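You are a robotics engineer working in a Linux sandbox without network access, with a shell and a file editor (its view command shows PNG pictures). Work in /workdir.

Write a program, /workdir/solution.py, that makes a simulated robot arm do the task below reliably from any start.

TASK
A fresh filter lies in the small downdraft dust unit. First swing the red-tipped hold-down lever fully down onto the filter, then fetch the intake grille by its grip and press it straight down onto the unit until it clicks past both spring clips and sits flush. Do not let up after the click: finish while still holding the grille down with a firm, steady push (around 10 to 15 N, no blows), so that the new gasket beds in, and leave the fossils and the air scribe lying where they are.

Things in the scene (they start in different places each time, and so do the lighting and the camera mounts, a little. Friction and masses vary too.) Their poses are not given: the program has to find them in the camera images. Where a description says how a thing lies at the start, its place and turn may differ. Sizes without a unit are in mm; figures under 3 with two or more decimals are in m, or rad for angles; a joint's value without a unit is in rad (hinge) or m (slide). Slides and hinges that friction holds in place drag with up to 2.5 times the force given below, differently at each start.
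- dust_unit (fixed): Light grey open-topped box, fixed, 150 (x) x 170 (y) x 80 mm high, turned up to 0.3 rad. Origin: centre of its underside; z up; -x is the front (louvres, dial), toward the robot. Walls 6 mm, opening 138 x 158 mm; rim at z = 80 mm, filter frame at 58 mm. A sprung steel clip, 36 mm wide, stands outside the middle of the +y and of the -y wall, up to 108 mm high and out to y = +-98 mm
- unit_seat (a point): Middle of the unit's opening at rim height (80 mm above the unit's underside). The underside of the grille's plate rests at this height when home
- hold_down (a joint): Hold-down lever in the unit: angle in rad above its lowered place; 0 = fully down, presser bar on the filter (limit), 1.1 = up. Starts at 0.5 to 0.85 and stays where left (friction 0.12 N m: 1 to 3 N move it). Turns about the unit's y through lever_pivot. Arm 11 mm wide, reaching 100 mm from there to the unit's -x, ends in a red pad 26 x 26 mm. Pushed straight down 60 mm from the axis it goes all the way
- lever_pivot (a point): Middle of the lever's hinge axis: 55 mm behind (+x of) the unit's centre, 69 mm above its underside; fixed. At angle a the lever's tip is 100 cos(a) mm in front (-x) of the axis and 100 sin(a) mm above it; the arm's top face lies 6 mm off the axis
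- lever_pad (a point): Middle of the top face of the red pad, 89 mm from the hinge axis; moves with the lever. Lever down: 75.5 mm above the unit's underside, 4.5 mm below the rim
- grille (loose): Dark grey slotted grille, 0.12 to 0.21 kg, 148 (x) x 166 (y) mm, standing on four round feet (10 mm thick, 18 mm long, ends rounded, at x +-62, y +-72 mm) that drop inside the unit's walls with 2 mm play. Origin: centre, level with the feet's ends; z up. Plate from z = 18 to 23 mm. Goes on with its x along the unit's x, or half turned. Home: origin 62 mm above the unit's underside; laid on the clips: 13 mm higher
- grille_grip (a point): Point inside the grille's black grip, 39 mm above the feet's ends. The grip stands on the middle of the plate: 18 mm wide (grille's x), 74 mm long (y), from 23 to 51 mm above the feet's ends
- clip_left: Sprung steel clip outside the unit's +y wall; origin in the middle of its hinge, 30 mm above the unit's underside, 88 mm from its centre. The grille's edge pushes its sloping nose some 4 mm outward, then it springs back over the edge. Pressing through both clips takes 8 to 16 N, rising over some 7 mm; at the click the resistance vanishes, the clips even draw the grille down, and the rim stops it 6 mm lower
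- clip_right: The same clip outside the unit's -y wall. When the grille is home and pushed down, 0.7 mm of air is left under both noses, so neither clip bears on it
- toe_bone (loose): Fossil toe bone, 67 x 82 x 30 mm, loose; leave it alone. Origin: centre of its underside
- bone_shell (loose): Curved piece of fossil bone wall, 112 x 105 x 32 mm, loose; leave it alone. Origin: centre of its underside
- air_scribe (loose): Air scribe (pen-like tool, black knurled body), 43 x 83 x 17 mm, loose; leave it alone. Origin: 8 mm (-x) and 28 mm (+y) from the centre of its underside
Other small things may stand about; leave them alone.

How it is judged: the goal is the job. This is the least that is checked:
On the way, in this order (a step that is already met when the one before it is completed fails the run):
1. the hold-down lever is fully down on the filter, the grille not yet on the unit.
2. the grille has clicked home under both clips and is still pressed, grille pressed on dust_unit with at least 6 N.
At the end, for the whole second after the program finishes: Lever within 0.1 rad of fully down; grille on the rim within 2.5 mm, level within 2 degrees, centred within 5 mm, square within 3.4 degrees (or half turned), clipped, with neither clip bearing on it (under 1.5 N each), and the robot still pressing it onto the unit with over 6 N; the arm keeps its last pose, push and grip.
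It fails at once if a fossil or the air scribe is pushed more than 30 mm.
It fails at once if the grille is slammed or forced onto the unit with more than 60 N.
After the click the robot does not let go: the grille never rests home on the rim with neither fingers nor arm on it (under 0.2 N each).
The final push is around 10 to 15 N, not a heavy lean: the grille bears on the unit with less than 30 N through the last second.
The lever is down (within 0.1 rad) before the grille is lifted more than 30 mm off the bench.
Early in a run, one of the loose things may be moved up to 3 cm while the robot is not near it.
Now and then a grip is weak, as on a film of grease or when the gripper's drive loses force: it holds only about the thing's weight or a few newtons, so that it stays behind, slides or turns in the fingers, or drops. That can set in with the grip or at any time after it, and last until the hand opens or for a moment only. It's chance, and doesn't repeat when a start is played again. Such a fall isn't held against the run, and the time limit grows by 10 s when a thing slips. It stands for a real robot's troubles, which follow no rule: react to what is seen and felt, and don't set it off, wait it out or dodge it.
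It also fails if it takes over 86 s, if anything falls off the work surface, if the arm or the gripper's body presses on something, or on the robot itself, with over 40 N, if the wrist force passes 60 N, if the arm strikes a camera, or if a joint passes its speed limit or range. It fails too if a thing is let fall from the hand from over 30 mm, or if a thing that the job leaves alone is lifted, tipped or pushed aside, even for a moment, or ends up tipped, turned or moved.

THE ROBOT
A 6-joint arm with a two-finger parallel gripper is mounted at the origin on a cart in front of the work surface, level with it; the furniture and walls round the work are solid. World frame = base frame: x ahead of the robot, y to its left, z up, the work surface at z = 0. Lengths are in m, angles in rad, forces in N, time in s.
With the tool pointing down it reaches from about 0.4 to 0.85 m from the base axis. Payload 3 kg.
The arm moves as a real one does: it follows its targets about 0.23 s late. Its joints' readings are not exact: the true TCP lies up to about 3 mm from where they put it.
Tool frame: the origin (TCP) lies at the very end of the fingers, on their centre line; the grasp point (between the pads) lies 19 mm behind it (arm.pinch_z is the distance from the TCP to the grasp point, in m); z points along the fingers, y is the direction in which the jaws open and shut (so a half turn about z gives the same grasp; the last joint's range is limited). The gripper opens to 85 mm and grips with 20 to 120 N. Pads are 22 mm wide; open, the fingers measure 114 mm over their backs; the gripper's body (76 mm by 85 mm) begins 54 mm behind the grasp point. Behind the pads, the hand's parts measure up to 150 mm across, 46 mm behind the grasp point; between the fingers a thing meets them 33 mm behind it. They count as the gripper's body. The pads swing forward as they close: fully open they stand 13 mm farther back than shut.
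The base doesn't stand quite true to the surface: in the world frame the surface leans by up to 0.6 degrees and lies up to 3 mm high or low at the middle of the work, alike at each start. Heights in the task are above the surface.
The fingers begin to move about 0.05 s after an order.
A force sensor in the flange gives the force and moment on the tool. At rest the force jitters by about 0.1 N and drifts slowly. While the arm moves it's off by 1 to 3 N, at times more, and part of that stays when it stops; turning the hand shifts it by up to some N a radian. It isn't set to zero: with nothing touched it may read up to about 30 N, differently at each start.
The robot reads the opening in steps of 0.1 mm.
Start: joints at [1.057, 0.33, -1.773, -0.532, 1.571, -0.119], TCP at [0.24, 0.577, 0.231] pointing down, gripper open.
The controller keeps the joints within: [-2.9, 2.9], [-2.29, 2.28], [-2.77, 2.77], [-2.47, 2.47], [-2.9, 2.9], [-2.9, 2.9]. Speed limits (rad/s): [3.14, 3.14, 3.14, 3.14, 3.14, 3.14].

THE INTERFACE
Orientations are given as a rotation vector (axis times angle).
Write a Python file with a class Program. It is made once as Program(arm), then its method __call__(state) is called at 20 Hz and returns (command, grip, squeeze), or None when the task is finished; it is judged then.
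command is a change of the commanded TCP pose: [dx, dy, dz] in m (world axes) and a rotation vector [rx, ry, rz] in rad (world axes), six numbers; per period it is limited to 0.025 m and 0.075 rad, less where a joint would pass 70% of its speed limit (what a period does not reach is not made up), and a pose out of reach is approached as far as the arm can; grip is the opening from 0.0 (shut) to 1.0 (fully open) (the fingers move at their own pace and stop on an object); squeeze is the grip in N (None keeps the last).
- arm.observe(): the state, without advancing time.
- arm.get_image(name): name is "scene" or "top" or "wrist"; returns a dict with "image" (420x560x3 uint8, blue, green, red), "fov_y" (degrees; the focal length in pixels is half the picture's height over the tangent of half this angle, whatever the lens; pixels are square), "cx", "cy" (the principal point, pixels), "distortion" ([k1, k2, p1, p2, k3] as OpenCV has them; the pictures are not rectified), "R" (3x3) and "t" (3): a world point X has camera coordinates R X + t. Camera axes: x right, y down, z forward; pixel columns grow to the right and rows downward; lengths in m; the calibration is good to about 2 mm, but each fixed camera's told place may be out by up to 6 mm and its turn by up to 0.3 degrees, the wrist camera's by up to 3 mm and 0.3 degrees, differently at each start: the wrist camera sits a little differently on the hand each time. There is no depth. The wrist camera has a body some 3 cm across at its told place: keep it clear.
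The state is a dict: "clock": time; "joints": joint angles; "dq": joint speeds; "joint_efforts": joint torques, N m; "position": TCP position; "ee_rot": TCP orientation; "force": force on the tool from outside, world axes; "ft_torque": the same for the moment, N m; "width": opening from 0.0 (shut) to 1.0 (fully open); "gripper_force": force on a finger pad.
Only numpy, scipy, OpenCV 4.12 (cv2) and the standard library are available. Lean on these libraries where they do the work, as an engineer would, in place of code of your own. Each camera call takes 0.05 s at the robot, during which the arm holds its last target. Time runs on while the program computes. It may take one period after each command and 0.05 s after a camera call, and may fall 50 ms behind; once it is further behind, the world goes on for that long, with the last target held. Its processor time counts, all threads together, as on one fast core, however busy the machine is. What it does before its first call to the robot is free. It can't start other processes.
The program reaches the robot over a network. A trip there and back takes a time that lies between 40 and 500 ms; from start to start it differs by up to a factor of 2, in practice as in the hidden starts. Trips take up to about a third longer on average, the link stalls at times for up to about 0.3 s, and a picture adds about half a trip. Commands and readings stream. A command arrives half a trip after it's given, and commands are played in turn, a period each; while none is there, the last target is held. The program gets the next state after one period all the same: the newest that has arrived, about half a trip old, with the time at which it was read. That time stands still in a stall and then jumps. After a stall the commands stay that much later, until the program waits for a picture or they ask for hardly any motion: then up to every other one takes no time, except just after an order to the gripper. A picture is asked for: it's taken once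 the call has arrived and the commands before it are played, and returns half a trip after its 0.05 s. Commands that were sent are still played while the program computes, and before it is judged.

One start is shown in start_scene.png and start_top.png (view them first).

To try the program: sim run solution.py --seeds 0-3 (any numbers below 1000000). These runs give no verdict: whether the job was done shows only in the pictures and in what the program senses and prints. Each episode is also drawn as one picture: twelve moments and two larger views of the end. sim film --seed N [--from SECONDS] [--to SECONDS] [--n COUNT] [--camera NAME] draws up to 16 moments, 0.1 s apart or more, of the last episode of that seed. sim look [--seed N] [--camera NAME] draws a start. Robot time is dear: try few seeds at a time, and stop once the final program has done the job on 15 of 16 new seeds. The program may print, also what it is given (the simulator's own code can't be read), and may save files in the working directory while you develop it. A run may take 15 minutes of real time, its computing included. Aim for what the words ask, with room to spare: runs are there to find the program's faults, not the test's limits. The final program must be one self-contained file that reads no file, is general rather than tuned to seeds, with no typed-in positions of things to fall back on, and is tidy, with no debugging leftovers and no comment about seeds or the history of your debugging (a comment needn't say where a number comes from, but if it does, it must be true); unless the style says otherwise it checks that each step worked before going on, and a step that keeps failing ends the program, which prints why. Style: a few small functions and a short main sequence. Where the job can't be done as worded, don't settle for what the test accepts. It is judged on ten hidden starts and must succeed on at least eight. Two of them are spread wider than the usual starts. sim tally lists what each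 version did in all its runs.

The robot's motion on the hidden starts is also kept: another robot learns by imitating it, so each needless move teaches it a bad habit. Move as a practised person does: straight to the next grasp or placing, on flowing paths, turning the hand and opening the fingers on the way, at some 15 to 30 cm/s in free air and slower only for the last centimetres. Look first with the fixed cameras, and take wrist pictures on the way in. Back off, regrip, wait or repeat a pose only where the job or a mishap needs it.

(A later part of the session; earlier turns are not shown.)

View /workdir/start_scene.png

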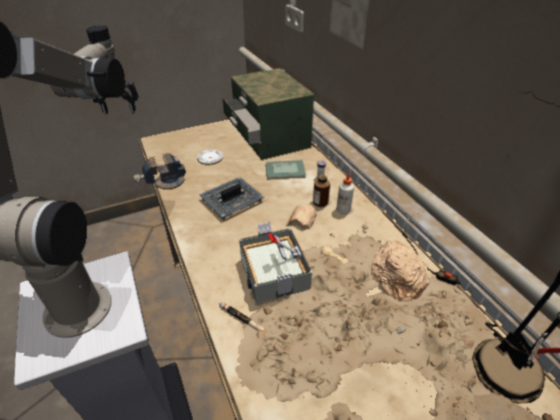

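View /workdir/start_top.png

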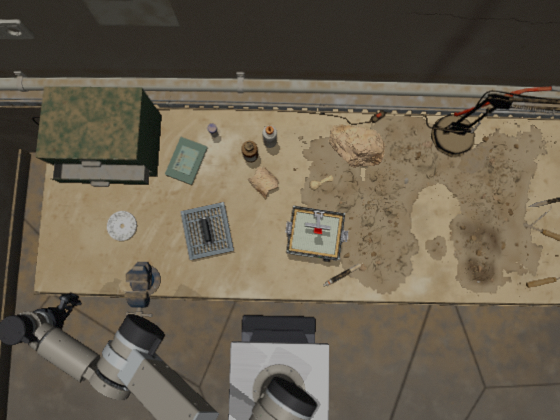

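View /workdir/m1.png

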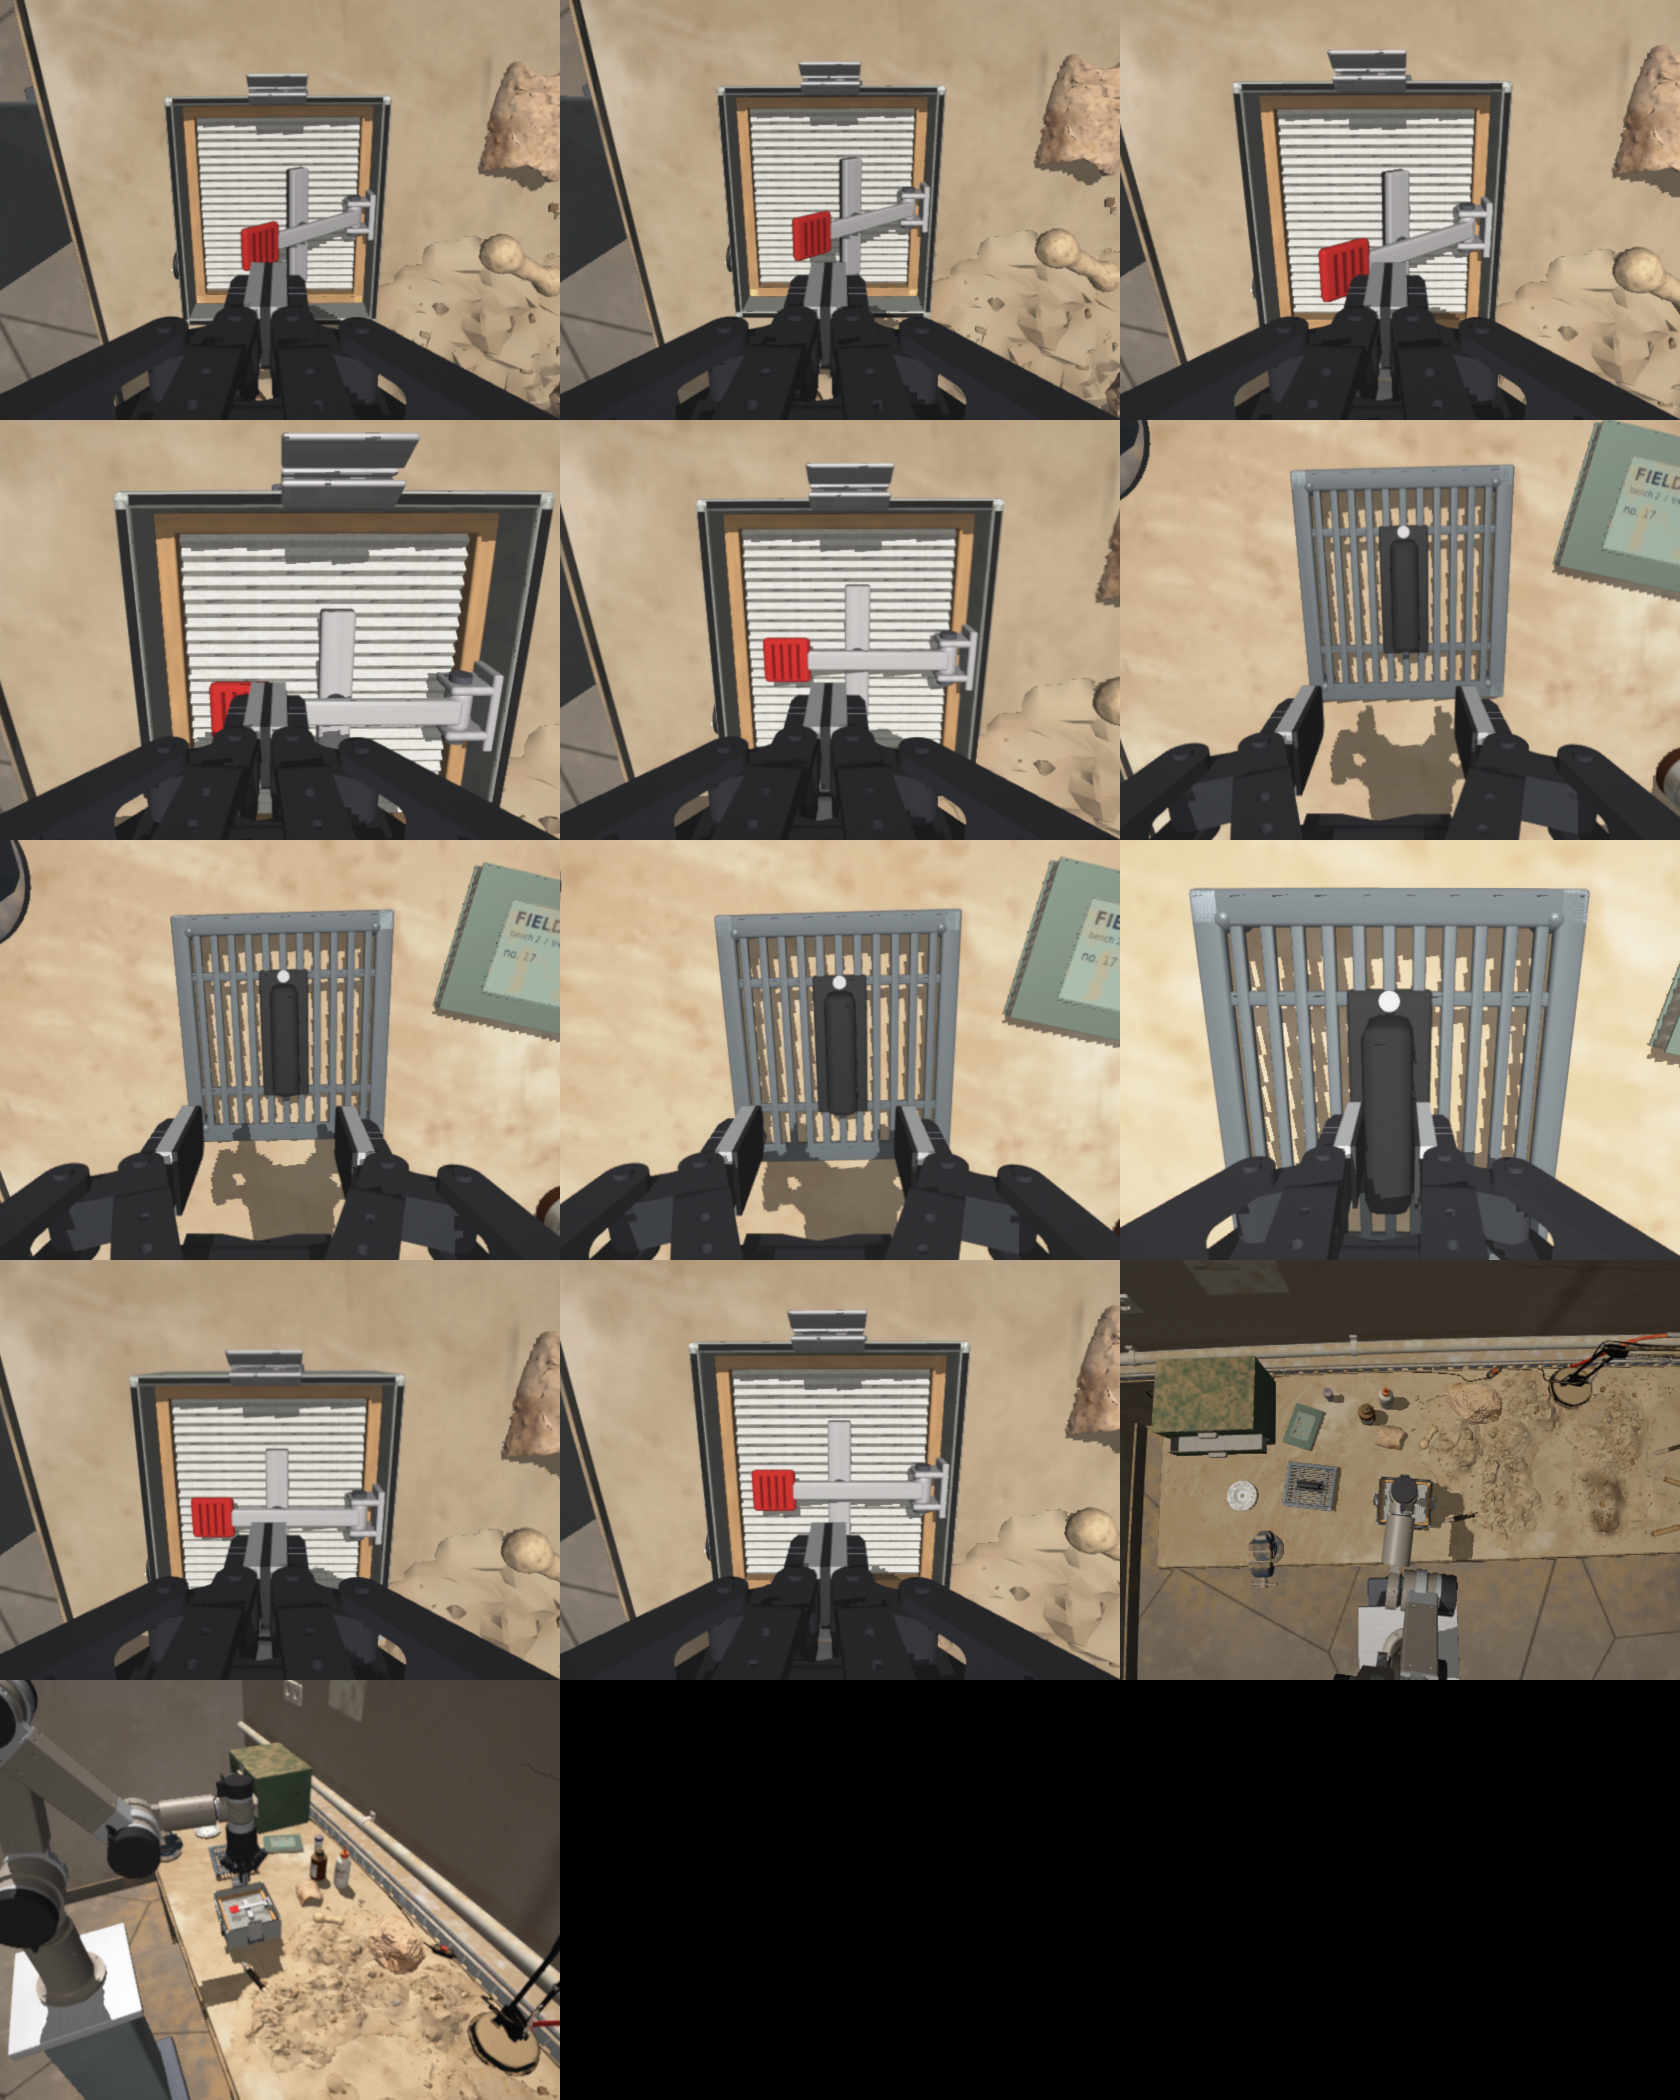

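```bash
cd /workdir; cat > vis.py <<'E'
import cv2
import numpy as np
from scipy.interpolate import BSpline
from scipy.optimize import least_squares
from scipy.spatial.transform import Rotation

# Looks from above: height of the top face, nested rectangles (half sizes, BGR), and the
# outline as segments running anticlockwise, with gaps where the clips and the dial show.
UNIT = dict(
    top=0.080,
    looks=[((0.085, 0.095), (100, 135, 155)), ((0.075, 0.085), (55, 55, 55)),
           ((0.066, 0.076), (70, 130, 180)), ((0.058, 0.068), (160, 170, 170))],
    half=(0.075, 0.085))
GRILLE = dict(
    top=0.022,
    looks=[((0.084, 0.093), (100, 135, 155)), ((0.074, 0.083), (90, 88, 85)),
           ((0.012, 0.039), (25, 25, 25))],
    half=(0.074, 0.083))


def pose(xyz=(0, 0, 0), rotvec=(0, 0, 0)):
    """4 x 4 pose from a position and a rotation vector."""
    out = np.eye(4)
    out[:3, :3] = Rotation.from_rotvec(np.array(rotvec, float)).as_matrix()
    out[:3, 3] = xyz
    return out


def apply(frame, points):
    return np.asarray(points) @ frame[:3, :3].T + frame[:3, 3]


def extrinsics(shot):
    return np.vstack([np.column_stack([shot["R"], shot["t"]]), [0, 0, 0, 1]])


def focal(shot):
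    return shot["image"].shape[0] / 2 / np.tan(np.radians(shot["fov_y"]) / 2)


def project(shot, frame, points):
    """Pixels of points given in a frame (radial lens distortion included)."""
    seen = apply(extrinsics(shot) @ frame, points)
    ray = seen[..., :2] / np.maximum(seen[..., 2:], 1e-3)
    r2 = np.minimum((ray ** 2).sum(-1, keepdims=True), 2.0)
    k1, k2, _, _, k3 = shot["distortion"]
    return ray * (1 + r2 * (k1 + r2 * (k2 + r2 * k3))) * focal(shot) + (shot["cx"], shot["cy"])


def features(image):
    """Log brightness and warmth; the bench is warm in light and shade, the grey parts are not."""
    blue, green, red = cv2.split(np.log(image.astype(np.float32) + 20))
    return np.dstack([green, 2 * (red - blue)])


def grid(half, z, cell):
    x, y = (cell * np.arange(-round(h / cell), round(h / cell) + 1) for h in half)
    return np.dstack(np.meshgrid(x, y, [z], indexing="ij"))


def search(shot, thing, guesses, radius, cell=0.004):
    """Slide the thing's looks over the plane of each guessed pose; return the best pose and score."""
    spots = np.abs(grid(thing["looks"][0][0], 0, cell)[..., :2])
    template = np.zeros(spots.shape[:2] + (3,))
    template[:] = thing["looks"][0][1]
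    for half, colour in thing["looks"]:
        template[(spots <= half).all(-1)] = colour
    template = features(template)
    distance = (extrinsics(shot) @ guesses[0])[2, 3]
    image = features(cv2.GaussianBlur(shot["image"], None, 0.4 * cell * focal(shot) / distance))
    plane = grid(np.add(thing["looks"][0][0], radius), thing["top"], cell)
    best, best_score = None, -1.0
    for guess in guesses:
        pixels = project(shot, guess, plane).astype(np.float32)
        view = cv2.remap(image, pixels, None, cv2.INTER_LINEAR, borderMode=cv2.BORDER_REPLICATE)
        _, score, _, (col, row) = cv2.minMaxLoc(cv2.matchTemplate(view, template, cv2.TM_CCOEFF_NORMED))
        if score > best_score:
            x, y, _ = plane[row + template.shape[0] // 2, col + template.shape[1] // 2]
            best, best_score = guess @ pose((x, y, 0)), score
    return best, best_score


def outline(thing):
    """Points round the top face, clear of corners and clips, with outward normals and side numbers."""
    (hx, hy), points, normals = thing["half"], [], []
    for sign in (-1, 1):
        for y in np.linspace(-hy + 0.008, hy - 0.008, 40):
            points.append((sign * hx, y, thing["top"]))
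            normals.append((sign, 0, 0))
        for x in np.linspace(0.026, hx - 0.008, 14):
            points += [(x, sign * hy, thing["top"]), (-x, sign * hy, thing["top"])]
            normals += [(0, sign, 0)] * 2
    return np.array(points), np.array(normals, float)


def find_edges(channel, pixels, across, reach):
    """Offset and strength of the steepest rise of a channel along each pixel's direction."""
    steps = np.arange(-reach - 1, reach + 1.1, 0.25)
    lines = (pixels[:, None] + steps[:, None] * across[:, None]).astype(np.float32)
    profile = cv2.remap(channel, lines, None, cv2.INTER_CUBIC, borderMode=cv2.BORDER_REPLICATE)
    rise = profile[:, 8:] - profile[:, :-8]
    return steps[4:-4][rise.argmax(1)], rise.max(1)


def refine(shot, thing, start, tilting=False, reaches=(16, 8, 4, 2, 2)):
    """Fit the outline to the picture's grey-to-warm edges; return the pose and the share that fits."""
    points, normals = outline(thing)
    image = cv2.GaussianBlur(shot["image"].astype(np.float32), None, 0.8)
    warmth, excess = features(image)[..., 1].copy(), image[..., 2] - image[..., 0]
    free = [0, 1, 2, 3, 4, 5] if tilting else [0, 1, 2, 5]

    def moved(values):
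        step = np.zeros(6)
        step[free] = values
        return start @ pose(step[:3], step[3:])

    values = np.zeros(len(free))
    for reach in reaches:
        pixels = project(shot, moved(values), points)
        along = project(shot, moved(values), points + 0.001 * np.cross(normals, (0, 0, 1))) - pixels
        across = along[:, ::-1] * (1, -1) / np.linalg.norm(along, axis=1, keepdims=True)
        offset, strength = find_edges(warmth, pixels, across, reach)
        if reach <= 2:  # the linear difference places an edge without bias toward its darker side
            offset, _ = find_edges(excess, pixels, across, reach)
        used = (strength > 0.12) & ((pixels > 2) & (pixels < np.array(warmth.shape[::-1]) - 3)).all(1)
        if used.sum() < 20:
            return start, 0.0
        edge = pixels + offset[:, None] * across

        def misses(v):
            return ((project(shot, moved(v), points) - edge) * across).sum(1)[used]

        values = least_squares(misses, values, loss="cauchy", f_scale=reach / 4, x_scale="jac", max_nfev=15).x
    refine.dbg=(edge[used],misses(values))
    return moved(values), (np.abs(misses(values)) < 1).sum() / len(points)
E
cat > t1.py <<'E'
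from vis import *
import pickle,glob,time
np.set_printoptions(precision=1,suppress=True,linewidth=200,floatmode='fixed')
cv2.setNumThreads(1)
def show(T): return str(T[:3,3]*1e3)+str(np.degrees(Rotation.from_matrix(T[:3,:3]).as_euler('xyz')))
def draw(d,th,T):
    im=d['image'].copy()
    for p in project(d,T,outline(th)[0]): cv2.circle(im,tuple(np.round(p).astype(int)),0,(255,0,0))
    for p,m in zip(*refine.dbg): cv2.circle(im,tuple(np.round(p).astype(int)),1,(0,255,0) if abs(m)<1 else (0,0,255))
    return im
if __name__=='__main__':
  out=[]
  for f in sorted(glob.glob('d/p1_*')):
    l,sh=pickle.load(open(f,'rb'));t=time.time()
    u,s=search(sh[0][1],UNIT,[pose((.55,.15,0),(0,0,a)) for a in np.arange(-.7,.71,.1)],.45);print(show(u),s)
    g,s=search(sh[0][1],GRILLE,[pose((.55,.15,0),(0,0,a)) for a in np.arange(0,np.pi,.1)],.45);print(show(g),s,time.time()-t)
    for i in range(1,10):
        d=sh[i][1];th,T=(UNIT,u) if i<6 else (GRILLE,g);t=time.time()
        T,s=search(d,th,[T@pose(rotvec=(0,0,a)) for a in np.arange(-.2,.21,.05)],.05) if i not in(4,9) else (T4,0)
        T4,q=refine(d,th,T);t=time.time()-t;out.append(draw(d,th,T4));T6,q6=refine(d,th,T4,True,(4,2,2))
        print(i,show(T),'%.2f'%s,show(T4),'%.2f'%q,show(T6),'%.2f %.2fs'%(q6,t))
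    st=sh[9][2];H=pose(st['position'],st['ee_rot']);inh=np.linalg.inv(H)@T4;print('inhand',show(inh))
    d=sh[11][1];st=sh[11][2];H=pose(st['position'],st['ee_rot']);T,q=refine(d,GRILLE,H@inh,True);print(show(np.linalg.inv(H)@T),q)
  cv2.imwrite('m.png',np.vstack([np.hstack([out[i] for i in r]) for r in((0,2,5),(8,9,11),(14,16,17))]))
E
python3 t1.py
```

View /workdir/m.png

```text
[604.2  73.1   0.0][ 0.0  0.0 22.9] 0.45947808027267456
[526.9 301.1   0.0][ 0.0  0.0 51.6] 0.7785288691520691 1.1921415328979492
1 [611.0  67.2   0.0][ 0.0  0.0 22.9] 0.26 [611.1  66.2  -4.9][ 0.0  0.0 24.1] 0.75 [608.4  65.1  -4.6][ 0.1  2.9 24.1] 0.76 0.07s
2 [611.0  67.2   0.0][ 0.0  0.0 22.9] 0.25 [611.2  65.8  -4.7][ 0.0  0.0 24.1] 0.77 [612.0  66.3  -4.7][ 0.1 -0.9 24.1] 0.78 0.06s
3 [611.0  67.2   0.0][ 0.0  0.0 22.9] 0.18 [611.5  66.0  -4.8][ 0.0  0.0 24.1] 0.68 [612.9  66.5  -4.4][-0.0 -1.5 24.1] 0.68 0.07s
4 [611.5  66.0  -4.8][ 0.0  0.0 24.1] 0.00 [612.3  66.5  -4.6][ 0.0  0.0 24.1] 0.59 [612.4  66.5  -4.7][-0.0 -0.2 24.0] 0.59 0.04s
5 [611.0  67.2   0.0][ 0.0  0.0 22.9] 0.18 [611.7  66.2  -4.8][ 0.0  0.0 24.1] 0.62 [612.8  66.5  -4.9][-0.1 -1.2 24.1] 0.64 0.06s
6 [551.7 280.4   0.0][ 0.0  0.0 57.3] 0.43 [552.7 279.7  -2.7][ 0.0  0.0 54.6] 0.82 [552.8 279.6  -2.9][-0.5 -0.0 54.6] 0.82 0.08s
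7 [550.6 279.2   0.0][ 0.0  0.0 54.4] 0.39 [552.7 279.7  -2.3][ 0.0  0.0 54.6] 0.76 [552.9 279.6  -2.6][-0.6 -0.1 54.6] 0.77 0.08s
8 [550.6 279.2   0.0][ 0.0  0.0 54.4] 0.35 [552.9 279.9  -2.4][ 0.0  0.0 54.6] 0.73 [553.0 279.8  -2.7][-0.6 -0.0 54.6] 0.73 0.08s
9 [552.9 279.9  -2.4][ 0.0  0.0 54.6] 0.00 [553.9 281.6  -3.0][ 0.0  0.0 55.1] 0.52 [554.0 281.5  -2.8][-0.3 -0.0 55.1] 0.52 0.05s
inhand [-34.5  -2.7  34.9][180.0  -0.1  92.2]
[-34.6  -2.8  34.9][179.9   0.1  92.2] 0.4852941176470588
[482.7  -0.0   0.0][ 0.0  0.0 -5.7] 0.5126259326934814
[543.2 300.5   0.0][  0.0   0.0 171.9] 0.6917830109596252 1.1027600765228271
1 [482.3  -4.0   0.0][ 0.0  0.0 -5.7] 0.27 [481.2  -3.4  -6.8][ 0.0  0.0 -5.6] 0.81 [481.6  -3.3  -6.8][ 0.1 -0.5 -5.6] 0.81 0.07s
2 [482.3  -4.0   0.0][ 0.0  0.0 -5.7] 0.27 [481.1  -3.2  -6.7][ 0.0  0.0 -5.6] 0.88 [481.1  -3.3  -6.7][-0.1 -0.0 -5.6] 0.88 0.07s
3 [482.3  -4.0   0.0][ 0.0  0.0 -5.7] 0.20 [481.3  -3.1  -6.8][ 0.0  0.0 -5.6] 0.71 [482.1  -3.0  -6.6][ 0.1 -0.8 -5.6] 0.71 0.08s
4 [481.3  -3.1  -6.8][ 0.0  0.0 -5.6] 0.00 [481.9  -3.0  -6.5][ 0.0  0.0 -5.6] 0.62 [482.3  -2.7  -6.8][ 0.2 -0.6 -5.6] 0.62 0.04s
5 [486.3  -4.4   0.0][ 0.0  0.0 -5.7] 0.21 [481.5  -3.0  -6.3][ 0.0  0.0 -5.6] 0.68 [482.2  -2.8  -6.4][ 0.2 -0.8 -5.6] 0.69 0.08s
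6 [555.8 307.3   0.0][  0.0   0.0 174.8] 0.69 [555.3 306.3  -3.5][  0.0   0.0 173.4] 0.92 [555.3 306.4  -3.5][  0.2  -0.3 173.4] 0.93 0.07s
7 [555.8 307.3   0.0][  0.0   0.0 174.8] 0.60 [555.3 306.0  -3.5][  0.0   0.0 173.4] 0.88 [555.3 306.0  -3.5][  0.1  -0.1 173.4] 0.88 0.08s
8 [555.8 307.3   0.0][  0.0   0.0 174.8] 0.54 [555.4 306.1  -4.2][  0.0   0.0 173.4] 0.85 [555.3 306.1  -4.2][  0.1   0.1 173.4] 0.85 0.07s
9 [555.4 306.1  -4.2][  0.0   0.0 173.4] 0.00 [548.0 307.7  -3.6][  0.0   0.0 171.8] 0.67 [548.0 307.7  -3.6][ -0.1   0.3 171.8] 0.68 0.06s
inhand [ 5.6  1.2 35.0][-179.9   -0.0  -89.9]
[ 5.6  1.2 35.0][-179.9   -0.0  -89.9] 0.0
```

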